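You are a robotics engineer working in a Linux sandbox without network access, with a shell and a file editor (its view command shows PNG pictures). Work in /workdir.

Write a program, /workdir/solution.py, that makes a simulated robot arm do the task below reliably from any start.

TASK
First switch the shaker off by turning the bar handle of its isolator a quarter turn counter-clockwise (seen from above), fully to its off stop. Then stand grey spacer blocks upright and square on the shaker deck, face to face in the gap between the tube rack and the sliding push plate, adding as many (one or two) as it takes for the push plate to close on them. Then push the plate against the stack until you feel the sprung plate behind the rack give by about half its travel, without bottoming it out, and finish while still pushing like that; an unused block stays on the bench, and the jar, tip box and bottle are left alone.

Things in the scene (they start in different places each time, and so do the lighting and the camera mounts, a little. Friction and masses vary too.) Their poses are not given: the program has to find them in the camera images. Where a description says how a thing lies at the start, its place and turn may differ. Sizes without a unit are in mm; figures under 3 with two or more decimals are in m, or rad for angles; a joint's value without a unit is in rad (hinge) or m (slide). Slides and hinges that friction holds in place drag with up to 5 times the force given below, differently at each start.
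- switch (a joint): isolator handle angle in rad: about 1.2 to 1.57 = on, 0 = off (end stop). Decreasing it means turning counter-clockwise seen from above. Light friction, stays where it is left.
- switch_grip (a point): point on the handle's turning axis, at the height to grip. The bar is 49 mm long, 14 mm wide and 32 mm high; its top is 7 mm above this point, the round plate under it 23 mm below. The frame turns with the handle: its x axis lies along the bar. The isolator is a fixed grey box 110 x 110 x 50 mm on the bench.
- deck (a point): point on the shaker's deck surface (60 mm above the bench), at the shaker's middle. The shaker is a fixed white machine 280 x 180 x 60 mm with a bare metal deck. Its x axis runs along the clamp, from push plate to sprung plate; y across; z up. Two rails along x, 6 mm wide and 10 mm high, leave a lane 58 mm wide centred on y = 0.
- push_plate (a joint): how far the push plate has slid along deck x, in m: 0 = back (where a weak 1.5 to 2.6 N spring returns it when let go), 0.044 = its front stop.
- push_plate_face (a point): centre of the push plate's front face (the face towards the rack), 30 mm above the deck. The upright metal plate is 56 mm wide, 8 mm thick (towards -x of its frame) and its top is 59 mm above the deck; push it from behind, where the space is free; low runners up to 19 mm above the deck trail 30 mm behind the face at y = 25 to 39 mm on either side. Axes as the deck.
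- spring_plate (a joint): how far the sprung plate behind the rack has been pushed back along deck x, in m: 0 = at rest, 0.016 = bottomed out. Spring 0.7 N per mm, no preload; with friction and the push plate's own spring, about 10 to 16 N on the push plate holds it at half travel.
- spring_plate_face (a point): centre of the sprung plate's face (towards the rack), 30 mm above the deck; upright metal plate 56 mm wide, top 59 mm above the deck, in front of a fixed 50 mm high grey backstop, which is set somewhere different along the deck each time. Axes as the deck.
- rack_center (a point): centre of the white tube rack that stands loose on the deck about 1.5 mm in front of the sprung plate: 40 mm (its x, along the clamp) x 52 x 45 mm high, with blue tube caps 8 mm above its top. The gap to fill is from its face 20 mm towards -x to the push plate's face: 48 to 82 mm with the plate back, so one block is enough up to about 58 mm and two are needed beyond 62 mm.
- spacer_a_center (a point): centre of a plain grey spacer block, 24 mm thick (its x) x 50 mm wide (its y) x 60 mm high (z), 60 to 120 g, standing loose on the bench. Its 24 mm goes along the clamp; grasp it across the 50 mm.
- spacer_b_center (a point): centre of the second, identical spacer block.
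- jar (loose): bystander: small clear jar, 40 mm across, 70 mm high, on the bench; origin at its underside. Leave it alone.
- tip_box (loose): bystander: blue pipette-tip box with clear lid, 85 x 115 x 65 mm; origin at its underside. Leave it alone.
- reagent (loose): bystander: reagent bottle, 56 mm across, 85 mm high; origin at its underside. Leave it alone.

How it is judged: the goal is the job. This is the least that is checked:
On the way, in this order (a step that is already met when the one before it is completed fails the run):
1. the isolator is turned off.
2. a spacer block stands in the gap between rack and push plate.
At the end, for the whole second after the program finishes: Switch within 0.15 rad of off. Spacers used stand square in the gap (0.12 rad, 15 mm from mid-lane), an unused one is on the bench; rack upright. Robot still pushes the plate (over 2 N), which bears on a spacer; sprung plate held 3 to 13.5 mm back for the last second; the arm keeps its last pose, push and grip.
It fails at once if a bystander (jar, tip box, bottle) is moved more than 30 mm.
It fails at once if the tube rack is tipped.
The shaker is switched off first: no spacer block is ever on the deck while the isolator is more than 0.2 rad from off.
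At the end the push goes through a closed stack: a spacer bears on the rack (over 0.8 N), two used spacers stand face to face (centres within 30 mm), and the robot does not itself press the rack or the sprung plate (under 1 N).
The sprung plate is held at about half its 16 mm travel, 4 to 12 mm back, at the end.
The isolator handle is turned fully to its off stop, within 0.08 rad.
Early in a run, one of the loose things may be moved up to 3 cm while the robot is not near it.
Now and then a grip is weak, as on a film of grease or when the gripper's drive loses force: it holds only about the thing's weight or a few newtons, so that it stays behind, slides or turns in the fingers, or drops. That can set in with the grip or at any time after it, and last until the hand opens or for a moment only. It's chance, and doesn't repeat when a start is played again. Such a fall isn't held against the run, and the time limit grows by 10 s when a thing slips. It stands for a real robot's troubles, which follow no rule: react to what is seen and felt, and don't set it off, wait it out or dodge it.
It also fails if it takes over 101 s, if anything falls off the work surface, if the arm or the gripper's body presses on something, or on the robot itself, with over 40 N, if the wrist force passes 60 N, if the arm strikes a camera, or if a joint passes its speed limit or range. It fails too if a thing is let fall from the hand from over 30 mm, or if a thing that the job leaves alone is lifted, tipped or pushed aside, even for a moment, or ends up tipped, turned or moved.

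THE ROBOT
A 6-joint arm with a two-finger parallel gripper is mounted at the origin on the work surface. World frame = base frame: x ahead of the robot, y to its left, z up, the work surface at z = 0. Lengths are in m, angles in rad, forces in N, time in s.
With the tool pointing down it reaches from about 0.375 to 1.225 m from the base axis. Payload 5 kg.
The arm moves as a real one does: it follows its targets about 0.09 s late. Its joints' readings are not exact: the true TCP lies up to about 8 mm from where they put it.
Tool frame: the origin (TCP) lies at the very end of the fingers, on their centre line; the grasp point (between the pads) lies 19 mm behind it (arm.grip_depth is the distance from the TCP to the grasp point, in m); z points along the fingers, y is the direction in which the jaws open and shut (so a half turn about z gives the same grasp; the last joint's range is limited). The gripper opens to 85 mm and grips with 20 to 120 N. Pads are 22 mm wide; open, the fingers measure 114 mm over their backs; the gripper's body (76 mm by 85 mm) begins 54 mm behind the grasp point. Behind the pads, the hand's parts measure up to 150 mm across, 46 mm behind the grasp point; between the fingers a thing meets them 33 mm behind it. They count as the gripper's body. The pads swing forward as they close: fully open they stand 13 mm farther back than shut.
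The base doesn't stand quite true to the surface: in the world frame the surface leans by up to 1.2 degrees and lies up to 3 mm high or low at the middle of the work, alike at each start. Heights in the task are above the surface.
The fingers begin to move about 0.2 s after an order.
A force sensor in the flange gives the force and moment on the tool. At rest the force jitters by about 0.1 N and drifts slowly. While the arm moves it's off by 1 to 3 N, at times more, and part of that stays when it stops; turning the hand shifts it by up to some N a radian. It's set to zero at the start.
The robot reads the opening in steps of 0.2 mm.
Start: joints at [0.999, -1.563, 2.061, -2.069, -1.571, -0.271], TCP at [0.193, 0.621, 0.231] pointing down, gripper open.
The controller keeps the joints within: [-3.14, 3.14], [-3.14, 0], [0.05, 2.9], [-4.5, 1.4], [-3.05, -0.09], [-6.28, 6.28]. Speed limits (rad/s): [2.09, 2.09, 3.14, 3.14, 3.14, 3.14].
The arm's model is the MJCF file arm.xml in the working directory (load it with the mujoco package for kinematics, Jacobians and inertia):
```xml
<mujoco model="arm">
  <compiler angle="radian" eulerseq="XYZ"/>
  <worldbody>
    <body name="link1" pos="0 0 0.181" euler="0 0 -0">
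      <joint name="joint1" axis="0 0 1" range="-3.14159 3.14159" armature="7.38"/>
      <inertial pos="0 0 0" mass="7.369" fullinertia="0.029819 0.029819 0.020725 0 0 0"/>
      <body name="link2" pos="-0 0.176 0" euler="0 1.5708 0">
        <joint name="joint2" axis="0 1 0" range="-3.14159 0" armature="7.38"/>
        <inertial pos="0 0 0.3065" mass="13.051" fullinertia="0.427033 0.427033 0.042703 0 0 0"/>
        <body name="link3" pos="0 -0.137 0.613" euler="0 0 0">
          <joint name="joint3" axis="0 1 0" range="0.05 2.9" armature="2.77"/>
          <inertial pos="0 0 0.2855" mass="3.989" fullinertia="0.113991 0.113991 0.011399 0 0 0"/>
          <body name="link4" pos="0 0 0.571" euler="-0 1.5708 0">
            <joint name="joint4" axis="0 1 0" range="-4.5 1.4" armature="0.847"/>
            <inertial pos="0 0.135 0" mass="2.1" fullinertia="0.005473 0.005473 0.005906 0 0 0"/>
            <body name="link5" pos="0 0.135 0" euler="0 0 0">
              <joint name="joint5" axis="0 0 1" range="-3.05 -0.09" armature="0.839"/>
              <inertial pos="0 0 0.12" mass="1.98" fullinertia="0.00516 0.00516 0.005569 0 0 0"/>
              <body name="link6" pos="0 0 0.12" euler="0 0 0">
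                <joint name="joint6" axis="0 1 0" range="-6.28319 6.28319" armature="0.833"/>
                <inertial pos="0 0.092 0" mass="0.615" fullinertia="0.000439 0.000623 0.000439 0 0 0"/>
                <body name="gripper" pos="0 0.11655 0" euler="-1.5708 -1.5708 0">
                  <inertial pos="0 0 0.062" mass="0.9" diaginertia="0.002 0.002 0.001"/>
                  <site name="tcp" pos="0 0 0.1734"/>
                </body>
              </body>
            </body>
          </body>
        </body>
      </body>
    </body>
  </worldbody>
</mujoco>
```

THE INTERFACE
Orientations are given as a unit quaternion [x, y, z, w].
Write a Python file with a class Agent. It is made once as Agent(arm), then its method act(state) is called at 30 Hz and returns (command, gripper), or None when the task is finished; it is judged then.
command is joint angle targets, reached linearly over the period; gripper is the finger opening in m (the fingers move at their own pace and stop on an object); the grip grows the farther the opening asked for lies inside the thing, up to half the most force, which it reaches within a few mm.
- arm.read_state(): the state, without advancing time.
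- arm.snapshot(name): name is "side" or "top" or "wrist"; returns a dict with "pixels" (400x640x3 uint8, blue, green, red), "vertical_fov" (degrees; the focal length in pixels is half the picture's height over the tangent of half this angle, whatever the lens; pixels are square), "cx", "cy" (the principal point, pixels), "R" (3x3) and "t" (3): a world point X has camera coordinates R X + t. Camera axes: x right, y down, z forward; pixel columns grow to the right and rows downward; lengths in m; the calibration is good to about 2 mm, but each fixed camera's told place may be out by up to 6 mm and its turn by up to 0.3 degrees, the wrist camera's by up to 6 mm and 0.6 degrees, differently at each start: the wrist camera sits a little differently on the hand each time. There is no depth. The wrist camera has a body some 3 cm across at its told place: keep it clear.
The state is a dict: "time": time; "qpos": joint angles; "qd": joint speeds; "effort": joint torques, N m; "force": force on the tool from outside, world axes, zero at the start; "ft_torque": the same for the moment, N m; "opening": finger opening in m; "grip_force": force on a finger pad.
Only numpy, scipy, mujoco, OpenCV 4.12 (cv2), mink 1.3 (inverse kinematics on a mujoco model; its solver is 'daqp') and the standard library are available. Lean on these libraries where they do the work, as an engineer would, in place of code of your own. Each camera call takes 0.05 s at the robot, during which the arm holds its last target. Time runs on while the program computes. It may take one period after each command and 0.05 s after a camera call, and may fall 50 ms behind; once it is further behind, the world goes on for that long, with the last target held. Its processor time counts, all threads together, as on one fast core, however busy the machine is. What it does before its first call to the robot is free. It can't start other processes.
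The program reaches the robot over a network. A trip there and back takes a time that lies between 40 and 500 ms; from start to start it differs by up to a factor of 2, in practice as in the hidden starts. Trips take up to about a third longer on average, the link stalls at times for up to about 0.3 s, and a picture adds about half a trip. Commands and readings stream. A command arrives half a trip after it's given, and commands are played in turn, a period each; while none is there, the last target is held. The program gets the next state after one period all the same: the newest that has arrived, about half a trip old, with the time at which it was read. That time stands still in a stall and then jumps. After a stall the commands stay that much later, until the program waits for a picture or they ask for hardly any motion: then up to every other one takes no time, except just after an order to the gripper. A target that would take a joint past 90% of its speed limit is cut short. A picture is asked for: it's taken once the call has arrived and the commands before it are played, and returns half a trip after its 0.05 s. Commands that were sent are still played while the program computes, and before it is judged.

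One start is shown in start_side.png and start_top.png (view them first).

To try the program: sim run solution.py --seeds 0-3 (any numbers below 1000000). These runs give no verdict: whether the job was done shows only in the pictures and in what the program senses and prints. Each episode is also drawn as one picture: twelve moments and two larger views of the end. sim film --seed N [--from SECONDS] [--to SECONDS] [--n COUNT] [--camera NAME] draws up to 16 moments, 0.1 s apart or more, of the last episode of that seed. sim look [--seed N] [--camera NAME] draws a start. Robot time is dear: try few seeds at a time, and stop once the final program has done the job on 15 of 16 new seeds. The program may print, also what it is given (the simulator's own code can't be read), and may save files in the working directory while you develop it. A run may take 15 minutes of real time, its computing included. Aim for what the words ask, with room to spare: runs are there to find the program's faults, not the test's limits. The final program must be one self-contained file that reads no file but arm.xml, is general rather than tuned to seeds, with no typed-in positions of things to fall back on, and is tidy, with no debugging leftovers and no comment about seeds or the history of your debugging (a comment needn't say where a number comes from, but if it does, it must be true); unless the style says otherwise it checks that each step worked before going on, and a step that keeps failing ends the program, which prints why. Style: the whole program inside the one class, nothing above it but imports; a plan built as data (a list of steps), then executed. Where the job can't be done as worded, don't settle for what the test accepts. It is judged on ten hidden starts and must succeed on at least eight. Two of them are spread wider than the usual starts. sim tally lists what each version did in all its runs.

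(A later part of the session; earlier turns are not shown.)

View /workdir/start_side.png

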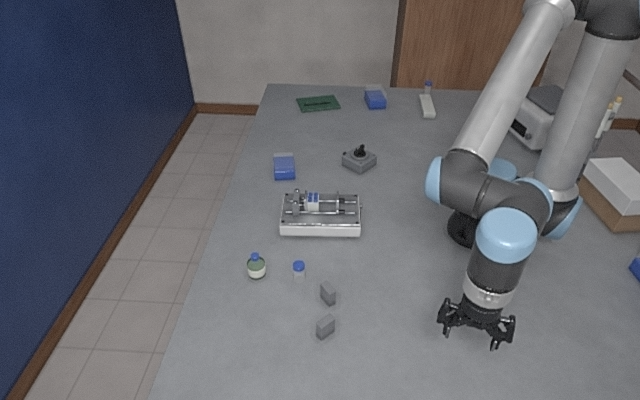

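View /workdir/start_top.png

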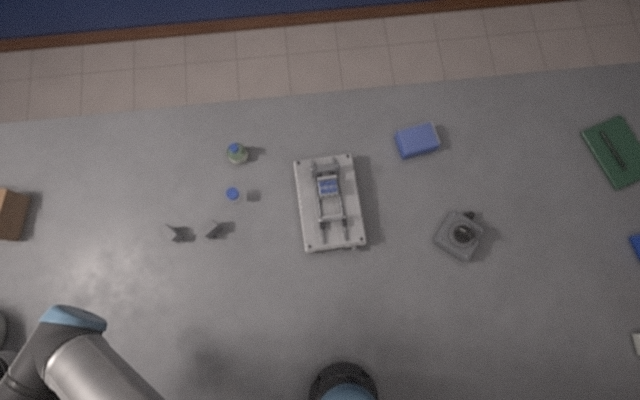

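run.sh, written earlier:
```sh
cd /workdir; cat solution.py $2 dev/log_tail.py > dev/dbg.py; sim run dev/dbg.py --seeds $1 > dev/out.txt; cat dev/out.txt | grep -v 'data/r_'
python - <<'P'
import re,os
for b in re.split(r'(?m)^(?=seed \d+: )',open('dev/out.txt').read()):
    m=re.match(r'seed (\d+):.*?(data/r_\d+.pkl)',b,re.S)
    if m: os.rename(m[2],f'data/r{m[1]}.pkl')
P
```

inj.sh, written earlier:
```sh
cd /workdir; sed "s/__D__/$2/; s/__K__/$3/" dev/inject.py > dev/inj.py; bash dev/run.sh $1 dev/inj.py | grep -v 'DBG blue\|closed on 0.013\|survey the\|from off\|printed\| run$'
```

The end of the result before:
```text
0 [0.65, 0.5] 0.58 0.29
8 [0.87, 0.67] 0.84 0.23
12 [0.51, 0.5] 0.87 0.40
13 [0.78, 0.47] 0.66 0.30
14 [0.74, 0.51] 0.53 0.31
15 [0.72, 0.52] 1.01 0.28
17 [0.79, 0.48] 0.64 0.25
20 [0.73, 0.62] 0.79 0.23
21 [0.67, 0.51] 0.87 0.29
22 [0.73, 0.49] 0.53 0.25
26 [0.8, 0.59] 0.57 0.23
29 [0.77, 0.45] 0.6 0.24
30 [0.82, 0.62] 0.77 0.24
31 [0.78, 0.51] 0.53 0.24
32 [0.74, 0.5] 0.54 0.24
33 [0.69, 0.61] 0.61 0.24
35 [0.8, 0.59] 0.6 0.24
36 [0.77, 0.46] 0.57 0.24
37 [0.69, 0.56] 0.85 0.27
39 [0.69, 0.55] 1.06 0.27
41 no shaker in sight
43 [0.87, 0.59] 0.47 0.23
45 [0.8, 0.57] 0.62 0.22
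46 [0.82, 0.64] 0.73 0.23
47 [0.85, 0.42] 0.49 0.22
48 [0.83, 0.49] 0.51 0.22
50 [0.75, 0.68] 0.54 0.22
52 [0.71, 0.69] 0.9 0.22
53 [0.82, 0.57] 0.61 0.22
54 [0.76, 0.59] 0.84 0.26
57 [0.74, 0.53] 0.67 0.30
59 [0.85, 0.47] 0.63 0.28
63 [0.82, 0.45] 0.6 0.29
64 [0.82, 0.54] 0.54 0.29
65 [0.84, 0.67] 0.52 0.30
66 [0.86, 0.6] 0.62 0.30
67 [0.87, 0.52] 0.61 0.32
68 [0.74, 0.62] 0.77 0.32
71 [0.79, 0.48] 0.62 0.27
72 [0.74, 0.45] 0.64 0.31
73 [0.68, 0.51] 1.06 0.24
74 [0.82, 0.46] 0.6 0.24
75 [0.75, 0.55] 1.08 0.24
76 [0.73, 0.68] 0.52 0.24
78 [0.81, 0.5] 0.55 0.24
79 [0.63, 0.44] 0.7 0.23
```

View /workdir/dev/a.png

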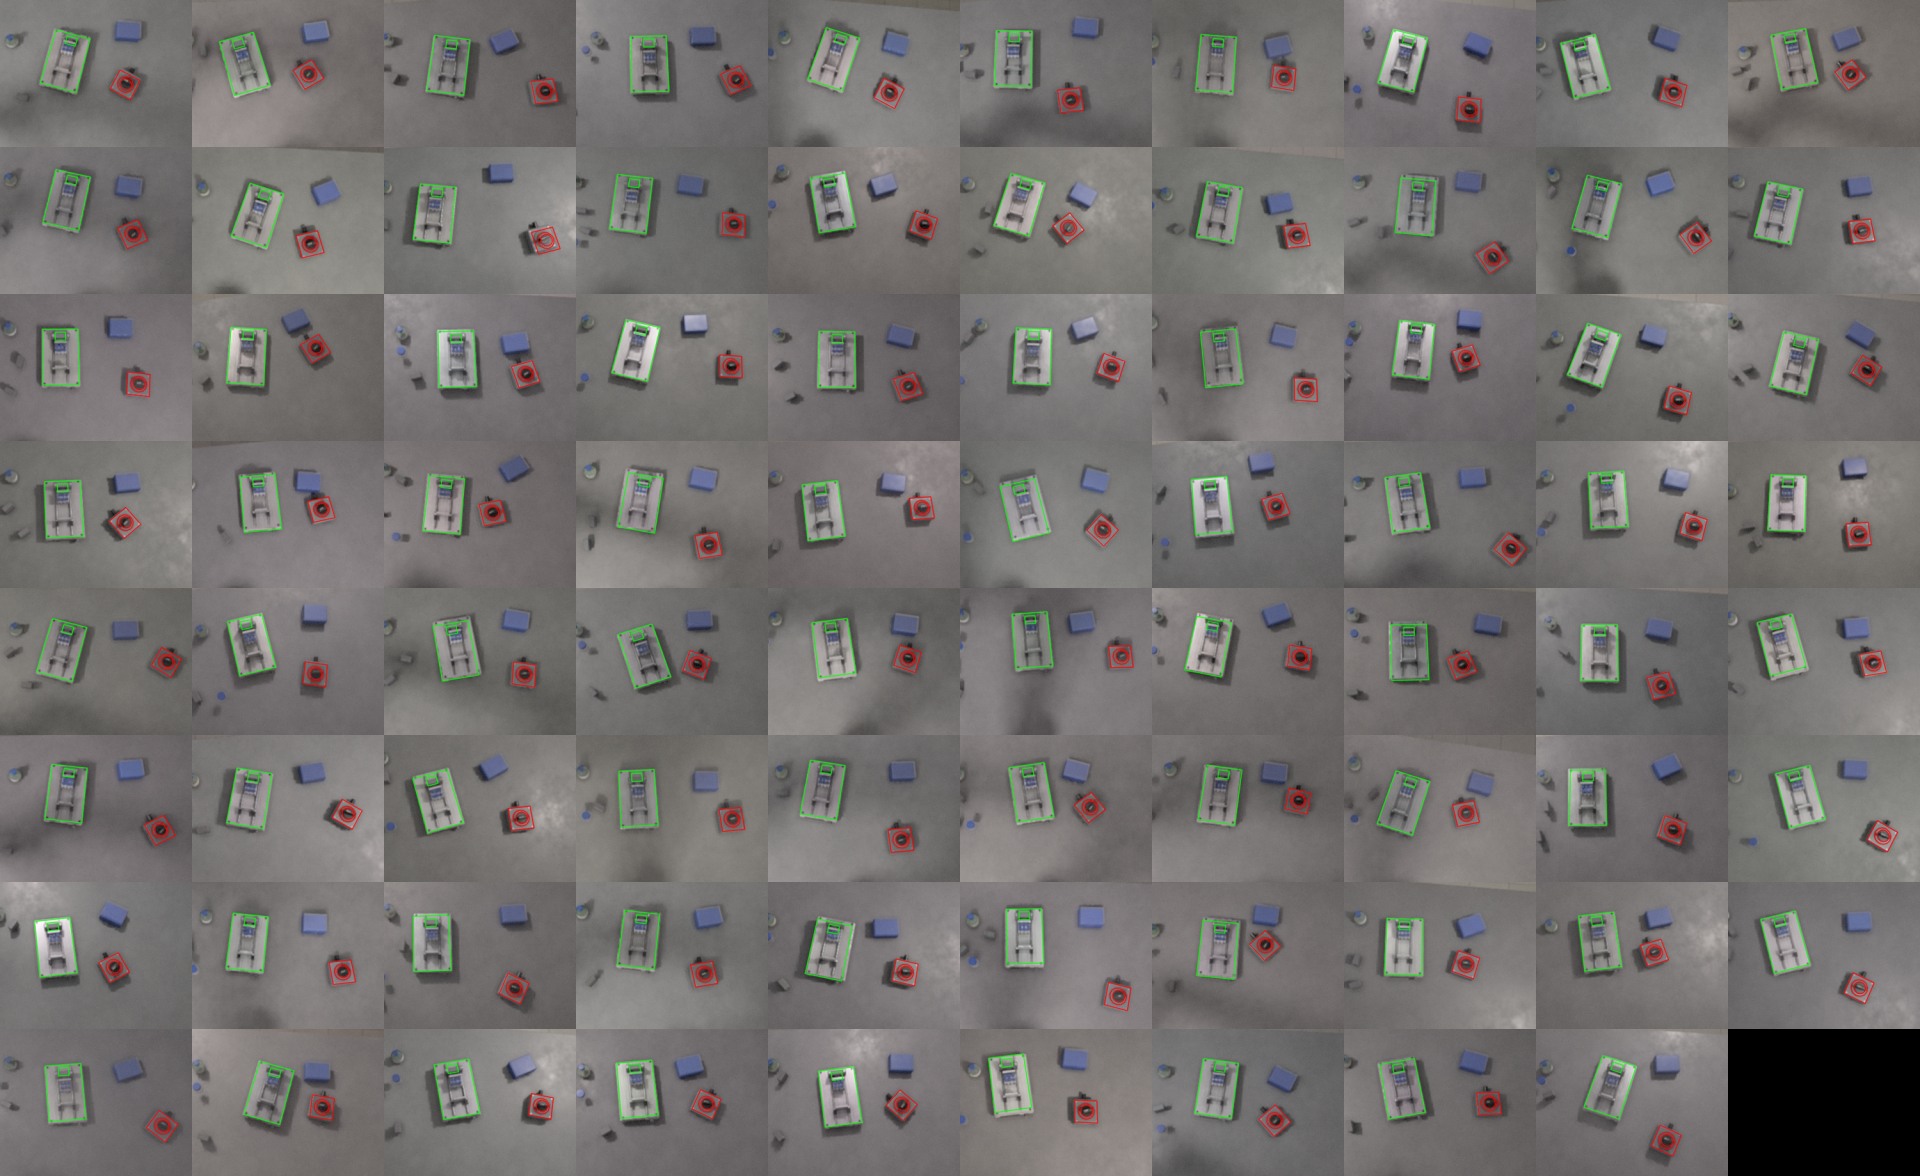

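```bash
cd /workdir && cat -n solution.py | sed -n 1,420p
```

```bash
cd /workdir && cat -n solution.py | sed -n 420,760p
```

```bash
cd /workdir && cat -n solution.py | sed -n 760,1200p; cat dev/run.sh dev/inj.sh dev/ed.py; sim tally
```

```text
     1	import itertools
     2	from types import SimpleNamespace
     3	
     4	import cv2
     5	import mink
     6	import mujoco
     7	import numpy as np
     8	from scipy.ndimage import median_filter
     9	from scipy.optimize import least_squares
    10	from scipy.spatial.transform import Rotation
    11	
    12	
    13	class Agent:
    14	    """Switches the shaker off, fills its clamp with spacers and presses the clamp half home.
    15	
    16	    The plan is a list of steps. A step is a generator that yields once per control
    17	    period, checks its own result and raises Fault if that is not right.
    18	
    19	    Poses are 4x4 matrices. The hand frame has its origin at the TCP, z back along the
    20	    fingers (up, when they point down), y along the jaws and x towards the wrist camera.
    21	    Things are found by fitting models of their edges to the pictures.
    22	    """
    23	
    24	    class Fault(Exception):
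    25	        """A step did not do what it should."""
    26	
    27	    RATE = 30
    28	    JOINT_SPEED = 0.75 * np.array([2.09, 2.09, 3.14, 3.14, 3.14, 3.14])
    29	    REACH = (0.36, 1.0)
    30	    OPEN = 0.085
    31	    TRAVEL_HEIGHT = 0.155           # of the empty hand above the bench
    32	    CARRY_HEIGHT = 0.172            # of a carried spacer's centre
    33	    FINGER_PLAY = 0.014             # by which the fingers open wider than a spacer
    34	    SQUEEZE = 0.008                 # by which they are sent inside one for a firm grip
    35	
    36	    SPACER = np.array([0.024, 0.050, 0.060])
    37	    GRIP_DEPTH = 0.028              # of the TCP under a spacer's top
    38	    DECK_HEIGHT = 0.060
    39	    RAIL_HEIGHT = 0.010
    40	    DECK_SIZE = np.array([0.280, 0.180])
    41	    SCREWS = np.array([(x, y, 0.0005) for x in (-0.127, 0.127) for y in (-0.075, 0.075)])
    42	    CAPS = np.array([(x, y, 0.053) for x in (-0.010, 0.010) for y in (-0.0172, 0, 0.0172)])
    43	    PAD_CORNERS = np.array([(x, y, 0.0137) for x in (-0.011, 0.0103) for y in (-0.043, 0.043)])
    44	    RACK_HALF = 0.020
    45	    RACK_PLAY = 0.0015
    46	    ONE_SPACER_GAP = 0.059          # widest gap that one spacer closes
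    47	    PLATE_THICKNESS = 0.008
    48	    PLATE_TRAVEL = 0.044
    49	    PAD_HALF = 0.011
    50	    HALF_TRAVEL = 0.008
    51	    MOST_PUSH = 24.0
    52	    BAR_WIDTH = 0.014
    53	    BAR_TOP = 0.094                 # of the isolator's handle above the bench
    54	
    55	    def __init__(self, arm):
    56	        cv2.setNumThreads(1)
    57	        self.arm = arm
    58	        self.robot = mink.Configuration(mujoco.MjModel.from_xml_path("arm.xml"))
    59	        self.tcp_task = mink.FrameTask("tcp", "site", position_cost=1.0, orientation_cost=0.3)
    60	        self.flip = self.frame(rx=np.pi)
    61	        self.random = np.random.default_rng(0)
    62	        self.make_models()
    63	
    64	        self.state = self.joints = None
    65	        self.opening = self.OPEN
    66	        self.told_mount = self.mount = None     # wrist camera in the hand frame
    67	        self.bench = np.eye(4)                  # z = 0 in this frame is the work surface
    68	        self.deck = self.isolator = None
    69	        self.rack_x = self.plate_x = None       # rack centre and push plate face on the deck
    70	        self.deck_views = []                    # pictures of the deck before any spacer was on it
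    71	        self.isolator_guesses = []
    72	        self.spacers_needed = None
    73	        self.off_yaw = None
    74	        self.bystanders = []                    # as in obstacles()
    75	        self.searched = None                    # middle of the stretch of bench that is known best
    76	        self.loose = []                         # spacers outside the stack
    77	        self.mistaken = []                      # places where a closer look showed none
    78	        self.may_lie = False                    # whether one may have fallen over
    79	        self.may_be_on_deck = False             # whether one may have gone astray there
    80	        self.held = self.held_width = None      # pose of the spacer in the hand, and its width there
    81	        self.picked_from = None
    82	        self.last_held = None                   # joint angles at which it was last felt
    83	        self.stack = []                         # spacers in the gap, from the rack back
    84	
    85	        self.plan = [
    86	            dict(name="survey the shaker", run=self.survey, tries=2),
    87	            dict(name="switch the isolator off", run=self.switch_off, tries=3),
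    88	            dict(name="stand the first spacer in the gap", run=self.add_spacer, tries=5),
    89	            dict(name="stand the second spacer in the gap", run=self.add_spacer, tries=5,
    90	                 needed=lambda: len(self.stack) < self.spacers_needed),
    91	            dict(name="press the clamp", run=self.press_clamp, tries=2),
    92	        ]
    93	        self.runner = self.execute(self.plan)
    94	
    95	    def act(self, state):
    96	        self.state = state
    97	        if self.joints is None:
    98	            self.joints = np.array(state["qpos"])
    99	        if self.gripping():
   100	            self.last_held = state["qpos"]
   101	        try:
   102	            next(self.runner)
   103	        except StopIteration:
   104	            return None
   105	        return self.joints, self.opening
   106	
   107	    def execute(self, plan):
   108	        for step in plan:
   109	            if "needed" in step and not step["needed"]():
   110	                continue
   111	            for _ in range(step["tries"]):
   112	                try:
   113	                    yield from step["run"]()
   114	                except self.Fault as fault:
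   115	                    self.report(f"{step['name']}: {fault}")
   116	                else:
   117	                    self.report(f"{step['name']}: done")
   118	                    break
   119	            else:
   120	                self.report(f"giving up: could not {step['name']} in {step['tries']} tries")
   121	                return
   122	
   123	    def report(self, text):
   124	        print(f"[{self.state['time']:5.1f} s] {text}")
   125	
   126	    def require(self, condition, fault):
   127	        if not condition:
   128	            raise self.Fault(fault)
   129	
   130	    # ------------------------------------------------------------------ survey
   131	
   132	    def survey(self):
   133	        """Find the shaker and the isolator, calibrate the cameras and measure the gap."""
   134	        yield from self.hold(1)
   135	        top, own = self.look("top"), self.look("wrist")
   136	        pads, quality = self.fit([own], self.pad_edges, own.hand, xy=0.008, z=0.008, yaw=0.012,
   137	                                 samples=2500, rounds=10)
   138	        self.require(quality > 0.6, "cannot make out the finger pads")
   139	        pad_pixels = self.project(own, self.apply(pads, self.PAD_CORNERS))
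   140	        self.mount = np.linalg.inv(self.camera(own) @ pads)
   141	        self.deck = self.spot_shaker(top)
   142	
   143	        self.deck_views, sightings = [], []
   144	        for station in (self.frame(0.0, -0.055, 0.135, rz=np.pi / 2), self.frame(-0.040, 0.015, 0.215)):
   145	            yield from self.move(self.deck @ station)
   146	            self.deck_views.append((yield from self.look_down()))
   147	            sightings += self.sight_landmarks(self.deck_views[-1])
   148	            self.calibrate(own, pad_pixels, sightings)
   149	        self.bench = self.deck @ self.frame(z=-self.DECK_HEIGHT)
   150	
   151	        places = np.arange(-0.090, -0.020, 0.0003)
   152	        scores = self.score(self.deck_views, self.plate_edges, self.deck @ self.frame(places))
   153	        self.require(scores.max() > 0.35, "cannot make out the push plate")
   154	        self.plate_x = places[scores.argmax()]
   155	        gap = self.rack_x - self.RACK_HALF - self.plate_x
   156	        self.require(0.040 < gap < 0.090, f"a gap of {gap * 1e3:.0f} mm cannot be right")
   157	        self.spacers_needed = 1 if gap <= self.ONE_SPACER_GAP else 2
   158	        self.report(f"the gap is {gap * 1e3:.1f} mm and takes {self.spacers_needed} spacer(s)")
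   159	        self.isolator_guesses = self.spot_isolator(top, self.dark_spots(top), reach=0.07, step=0.004)
   160	
   161	    def spot_shaker(self, top):
   162	        """Rough deck pose: the best rectangle round any blue patch, taken as the tube caps."""
   163	        patches = np.array([p for p, _ in self.blue_patches(top, self.DECK_HEIGHT + self.CAPS[0, 2])])
   164	        self.require(len(patches), "no tube caps in sight")
   165	        i, yaw, rack_x = self.grid(np.arange(len(patches)), np.arange(0, 2 * np.pi, 0.06),
   166	                                   np.arange(0.008, 0.055, 0.008))
   167	        poses = self.frame(*patches[i, :2].T, self.DECK_HEIGHT, rz=yaw) @ self.frame(-rack_x)
   168	        best = poses[self.score([top], self.deck_edges[:4], poses, coarse=True, points=12).argmax()]
   169	        deck, quality = self.fit([top], self.deck_edges, best, xy=0.008, yaw=0.05, samples=200, rounds=4)
   170	        self.require(quality > 0.45, "no shaker in sight")
   171	        return deck
   172	
   173	    def sight_landmarks(self, view):
   174	        """(view, index, pixel) for the deck's corner screws and the tube caps after them."""
   175	        seen = []
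   176	        shifts = self.frame(*self.grid(*[np.arange(-0.022, 0.022, 0.001)] * 2))
   177	        for i, place in enumerate(self.SCREWS):
   178	            screw = self.best_of([view], self.screw_edges, self.deck @ self.frame(*place) @ shifts)
   179	            screw, quality = self.fit([view], self.screw_edges, screw, xy=0.001, samples=60, rounds=3, coarse=0)
   180	            if quality > 0.65:
   181	                seen.append((view, i, self.project(view, screw[:3, 3])))
   182	        self.require(len(seen) >= 2, "cannot make out the deck's screws")
   183	        places = self.grid(np.arange(-0.01, 0.07, 0.002), np.arange(-0.02, 0.02, 0.002))
   184	        rack = self.best_of([view], self.cap_edges, self.deck @ self.frame(*places), coarse=True)
   185	        rack, quality = self.fit([view], self.cap_edges, rack, xy=0.002, z=0.008, yaw=0.06, samples=200)
   186	        self.require(quality > 0.4, "cannot make out the tube rack")
   187	        pixels = self.project(view, self.apply(rack, self.CAPS))
   188	        return seen + [(view, i, pixel) for i, pixel in enumerate(pixels, len(self.SCREWS))]
   189	
   190	    def sight_rack(self, view, deck, places):
   191	        best = self.best_of([view], self.cap_edges, deck @ self.frame(places), coarse=True)
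   192	        return self.fit([view], self.cap_edges, best, xy=0.004, z=0.001, yaw=0.05, samples=200)
   193	
   194	    def calibrate(self, own, pad_pixels, sightings):
   195	        """Bundle adjustment of the wrist camera's mount, the deck and the rack."""
   196	        guess = self.deck
   197	
   198	        def errors(x):
   199	            self.mount, self.deck = self.told_mount @ self.frame(*x[:6]), guess @ self.frame(*x[6:12])
   200	            self.rack_x = x[12]
   201	            points = np.vstack([self.apply(self.deck, self.SCREWS),
   202	                                self.apply(self.deck @ self.frame(x[12], x[13], rz=x[14]), self.CAPS)])
   203	            pads = self.project(own, self.apply(own.hand, self.PAD_CORNERS)) - pad_pixels
   204	            marks = [(self.project(view, points[i]) - pixel) * (1 if i < len(self.SCREWS) else 0.4)
   205	                     for view, i, pixel in sightings]
   206	            priors = x[:3] / 0.013, x[3:6] / 0.02, x[9:11] / 0.1, x[13:14] / 0.01
   207	            return np.concatenate([*marks, 0.5 * pads.ravel(), *priors])
   208	
   209	        best = least_squares(errors, np.zeros(15), loss="soft_l1", f_scale=0.5, x_scale=0.01, ftol=1e-4)
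   210	        self.require(np.percentile(np.abs(errors(best.x)), 90) < 0.7, "the views of the deck disagree")
   211	
   212	    def dark_spots(self, top):
   213	        grey = cv2.log(top.pixels.astype(np.float32).mean(2) + 20)
   214	        dark = cv2.GaussianBlur(grey, (0, 0), 14) - cv2.GaussianBlur(grey, (0, 0), 4)
   215	        rows, cols = np.nonzero((dark == cv2.dilate(dark, np.ones((21, 21)))) & (dark > 0.04))
   216	        spots = self.back_project(top, np.c_[cols, rows][np.argsort(-dark[rows, cols])], 0.07)
   217	        spots = spots[self.reachable(spots, 0.05) & (self.shaker_distance(spots) > 0.02)]
   218	        self.require(len(spots), "no isolator in sight")
   219	        return spots[:15]
   220	
   221	    def spot_isolator(self, view, points, reach, step):
   222	        """Likely isolator poses near these points, best first: rings with a square lid round them."""
   223	        shifts = self.frame(*self.grid(*[np.arange(-reach, reach, step)] * 2))
   224	        poses = np.concatenate([self.on_bench(point) @ shifts for point in points])
   225	        scores = self.score([view], self.dial_edges, poses, coarse=view.name == "wrist", points=2)
   226	        scores[self.shaker_distance(poses[:, :3, 3]) < 0.04] = -1
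   227	        fits = []
   228	        for _ in range(min(2 + len(points), 10)):
   229	            best = poses[scores.argmax()]
   230	            scores[self.distance(poses, best) < 0.02] = -1
   231	            best = self.best_of([view], self.lid_edges, best @ self.frame(rz=np.arange(-0.8, 0.8, 0.05)), coarse=True)
   232	            fits.append(self.fit([view], self.lid_edges, best, xy=0.005, yaw=0.06, samples=150, rounds=5))
   233	        return [pose for pose, _ in sorted(fits, key=lambda entry: -entry[1])]
   234	
   235	    # ---------------------------------------------------------------- isolator
   236	
   237	    def switch_off(self):
   238	        """Turn the handle counter-clockwise until the stop is felt, and see that it stays there."""
   239	        self.opening = self.OPEN
   240	        guess = self.isolator_guesses.pop(0) if self.isolator is None else self.isolator
   241	        bearing = self.bearing_of(guess)
   242	        above = self.on_bench(guess[:3, 3], self.TRAVEL_HEIGHT + 0.01, bearing - 0.5)
   243	        yield from self.travel(above @ self.frame(-0.035, 0.01))
   244	        first = yield from self.look_down()
   245	        box = self.spot_isolator(first, [guess[:3, 3]], reach=0.05, step=0.002)[0]
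   246	        box, quality = self.fit([first], self.isolator_edges, box, xy=0.003, z=0.004, yaw=0.04)
   247	        self.report(f"DBG isolator {quality:.2f} {self.relative(guess, box)[:3, 3].round(4)}")
   248	        self.require(quality > 0.4, "no isolator where one was expected")
   249	        self.isolator = box
   250	        handle = self.sight_handle([first])
   251	
   252	        yaw = self.nearest(self.yaw_of(handle), bearing - 0.6, np.pi)
   253	        hover = self.on_bench(box[:3, 3], self.BAR_TOP + 0.035, yaw)
   254	        yield from self.move(hover @ self.frame(-0.012))
   255	        views = [first, (yield from self.look_down())]
   256	        self.isolator, _ = self.fit(views, self.isolator_edges, box, xy=0.002, z=0.004, yaw=0.02, rounds=10)
   257	        yaw = self.nearest(self.yaw_of(self.sight_handle(views)), yaw, np.pi)
   258	        if self.off_yaw is None:    # off lies along a side of the box, about 1.4 rad on from here
   259	            self.off_yaw = self.nearest(self.yaw_of(self.isolator), yaw + 1.385, np.pi / 2)
   260	        off_yaw = self.nearest(self.off_yaw, yaw + 0.7, np.pi)
   261	
   262	        def hand(angle, height=self.BAR_TOP - 0.020):
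   263	            return self.isolator @ self.frame(z=height, rz=angle - self.yaw_of(self.isolator))
   264	
   265	        self.opening = 0.040
   266	        yield from self.move(hand(yaw, self.BAR_TOP + 0.012), speed=0.2)
   267	        touched = yield from self.move(hand(yaw), speed=0.06, limit=12.0)
   268	        gripped = not touched and (yield from self.close_on(self.BAR_WIDTH, squeeze=0.002))
   269	        stopped = gripped and (yield from self.turn_to_stop(hand, yaw, off_yaw))
   270	        yield from self.open_to(0.045)
   271	        self.opening = self.OPEN
   272	        yield from self.move(self.hand() @ self.frame(z=0.045), self.hand() @ self.frame(-0.025, 0, 0.075))
   273	        self.require(gripped, "could not grip the handle")
   274	        self.require(stopped, "the handle's stop was not felt")
   275	
   276	        view = yield from self.look_down()
   277	        left = self.nearest(off_yaw - self.yaw_of(self.sight_handle([view])), 0.7, np.pi)
   278	        self.report(f"the handle is {left:.3f} rad from off")
   279	        self.require(abs(left) < 0.05, "the handle is not at its stop")
   280	
   281	    def sight_handle(self, views):
   282	        poses = self.isolator @ self.frame(rz=np.arange(0, 2 * np.pi, 0.02))
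   283	        best = poses[self.score(views, self.handle_edges, poses, coarse=True).argmax()]
   284	        handle, quality = self.fit(views, self.handle_edges, best, xy=0.0015, z=0.001, yaw=0.08, samples=200)
   285	        self.require(quality > 0.35, "cannot make out the handle")
   286	        return handle
   287	
   288	    def turn_to_stop(self, hand, yaw, off_yaw):
   289	        """Turn briskly to near off, then slowly on; returns whether the stop was felt."""
   290	        def at_stop():
   291	            return drag - self.state["ft_torque"][2] > 0.4
   292	
   293	        if off_yaw - yaw > 0.1:
   294	            yaw = off_yaw - 0.08
   295	            yield from self.move(hand(yaw), turn_rate=1.3)
   296	        yield from self.settle()
   297	        drag = self.state["ft_torque"][2]
   298	        for angle in np.arange(yaw, off_yaw + 0.12, 0.15 / self.RATE):
   299	            if at_stop():
   300	                break
   301	            self.joints = self.solve(hand(angle), self.joints)
   302	            yield
   303	        yield from self.settle()
   304	        return at_stop()
   305	
   306	    # ----------------------------------------------------------------- spacers
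   307	
   308	    def add_spacer(self):
   309	        """Fetch a spacer and stand it in the gap, by way of the bench if it cannot go in as it is held."""
   310	        slot = self.next_slot()
   311	        for _ in range(3):
   312	            spacer = (yield from self.search_deck()) if self.may_be_on_deck else None
   313	            if spacer is None:
   314	                if not self.loose:
   315	                    yield from self.find_spacers()
   316	                spacer = yield from self.inspect(self.loose.pop(0))
   317	            elif self.stands_in_gap(spacer):
   318	                break
   319	            yield from self.pick(spacer)
   320	            if self.held_square():
   321	                yield from self.carry(slot)
   322	            if self.held_square() and (yield from self.set_down(slot)):
   323	                spacer = yield from self.check_gap(slot)
   324	                break
   325	            self.report("the spacer cannot go in as it is held: putting it on the bench to grip it anew")
   326	            spot = self.free_spot()
   327	            yield from self.carry(spot)
   328	            if not (yield from self.set_down(spot)):
   329	                yield from self.let_go(self.held_width)
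   330	            self.expect_spacer(spot)
   331	        else:
   332	            raise self.Fault("could not get a square grip on the spacer")
   333	        self.stack.append(spacer)
   334	        self.may_be_on_deck = False
   335	
   336	    def expect_spacer(self, pose):
   337	        """Note that a spacer was let go here, or fell from here, and may now rest on any face."""
   338	        self.may_lie = True
   339	        self.may_be_on_deck = self.shaker_distance(pose[:3, 3]) < 0.08 and self.height_of(pose) > self.DECK_HEIGHT
   340	        self.loose.insert(0, pose)
   341	
   342	    def search_deck(self):
   343	        """Pose of the spacer gone astray if it is on the deck, found by what has changed since the survey."""
   344	        self.opening = self.OPEN
   345	        views, changes = [], []
   346	        for before in self.deck_views:
   347	            yield from self.travel(before.hand)
   348	            views.append((yield from self.look_down()))
   349	            then, now = [cv2.GaussianBlur(cv2.log(view.pixels.astype(np.float32) + 20), (0, 0), 1.5)
   350	                         for view in (before, views[-1])]
   351	            changed = np.abs(now - then - np.median(now - then)).max(2) > 0.07
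   352	            changes.append(cv2.dilate(changed.astype(np.float32), np.ones((3, 3))))
   353	
   354	        x, y, lean = self.grid(np.arange(self.plate_x + 0.010, self.rack_x - 0.030, 0.0015), (-0.003, 0, 0.003),
   355	                               np.arange(-1.5, 1.51, 0.05))
   356	        z = (self.SPACER[0] * np.abs(np.sin(lean)) + self.SPACER[2] * np.cos(lean)) / 2
   357	        poses = [self.deck @ self.frame(x, y, z, ry=lean)]
   358	        for view in views:
   359	            poses += [self.spacer_guesses(view, self.DECK_HEIGHT + floor) for floor in (0, self.RAIL_HEIGHT)]
   360	        poses = np.concatenate(poses)
   361	        poses = poses[(self.shaker_distance(poses[:, :3, 3]) < 0) & (self.gap_to_things(poses[:, :3, 3]) > 0.007)]
   362	        inside = np.array(list(itertools.product((-0.35, 0, 0.35), (-0.35, 0, 0.35), (-0.35, 0.35)))) * self.SPACER
   363	        points = np.einsum("bij,nj->bni", poses[:, :3, :3], inside) + poses[:, None, :3, 3]
   364	        covered = np.min([cv2.remap(change, self.project(view, points).astype(np.float32), None,
   365	                                    cv2.INTER_NEAREST).mean(1) for view, change in zip(views, changes)], axis=0)
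   366	        poses = poses[covered > 0.6]
   367	        self.report(f"DBG deck {len(covered)} {covered.max():.2f} {len(poses)}")
   368	        if len(poses):
   369	            fits = [self.fit(views, self.spacer_edges, pose, xy=0.004, z=0.004, tilt=0.15, yaw=0.15, rounds=12)
   370	                    for pose in self.best_few(views, poses, 5, coarse=True)]
   371	            spacer, quality = self.best_fits(views, fits)[0]
   372	            self.report(f"DBG deck {quality:.2f} {self.relative(self.deck, spacer)[:3].round(3).tolist()}")
   373	            if quality > 0.45:
   374	                self.loose = [other for other in self.loose if self.height_of(other) < self.DECK_HEIGHT]
   375	                return self.nearest_twin(self.deck, spacer)
   376	        self.may_be_on_deck = False
   377	        return None
   378	
   379	    def find_spacers(self):
   380	        """Search the bench from high up, beginning on the shaker's side away from the isolator."""
   381	        bearing, radius = self.bearing_of(self.deck), np.hypot(*self.deck[:2, 3])
   382	        away = np.sign(bearing - self.bearing_of(self.isolator))
   383	        self.opening = self.OPEN
   384	        for angle in bearing + away * np.array([0.55, 0.0, -0.55]):
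   385	            point = np.array([radius * np.cos(angle), radius * np.sin(angle), 0])
   386	            yield from self.travel(self.on_bench(point, 0.38, angle))
   387	            wrist, side = (yield from self.look_down()), self.look("side")
   388	            self.note_bystanders(wrist)
   389	            if self.searched is None:
   390	                self.searched = self.on_bench(point)
   391	            found = self.spot_spacers(wrist)
   392	            for pose, quality in self.spot_spacers(side):
   393	                same = [entry for entry in found if self.distance(entry[0], pose) < 0.04]
   394	                if same:
   395	                    same[0][1] += quality
   396	                else:
   397	                    found.append([pose, quality - 0.3])
   398	            self.report(f"DBG found {[(p[:2, 3].round(3).tolist(), round(float(q), 2)) for p, q in found]}")
   399	            found = [pose for pose, quality in sorted(found, key=lambda entry: -entry[1])
   400	                     if quality > 0.6 and all(self.distance(pose, wrong) > 0.03 for wrong in self.mistaken)]
   401	            if found:
   402	                self.loose = found[:2 - len(self.stack)]
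   403	                self.loose = sorted(self.loose, key=lambda pose: -min(self.choose_grip(pose).room, 0.015))
   404	                return
   405	        raise self.Fault("no spacer in sight")
   406	
   407	    def note_bystanders(self, view, spacer=None):
   408	        """The bottle, the jar and the tip box are told apart by the width of their blue tops."""
   409	        for point, width in self.blue_patches(view, 0.075):
   410	            pose = self.on_bench(point)
   411	            known = any(self.distance(pose, old[0]) < 0.02 for old in self.bystanders)
   412	            mirrored = spacer is not None and self.distance(pose, spacer) < 0.04
   413	            if not known and not mirrored and self.shaker_distance(point) > 0.015:
   414	                self.report(f"DBG blue {point.round(3)} {width:.3f}")
   415	                radius, top = (0.028, 0.085) if width < 0.034 else (0.021, 0.070) if width < 0.06 else (0.07, 0.065)
   416	                self.bystanders.append((pose, (0, 0), radius, top))
   417	
   418	    def inspect(self, guess):
   419	        """Hover over a spacer and measure its pose."""
   420	        self.opening = self.OPEN
```

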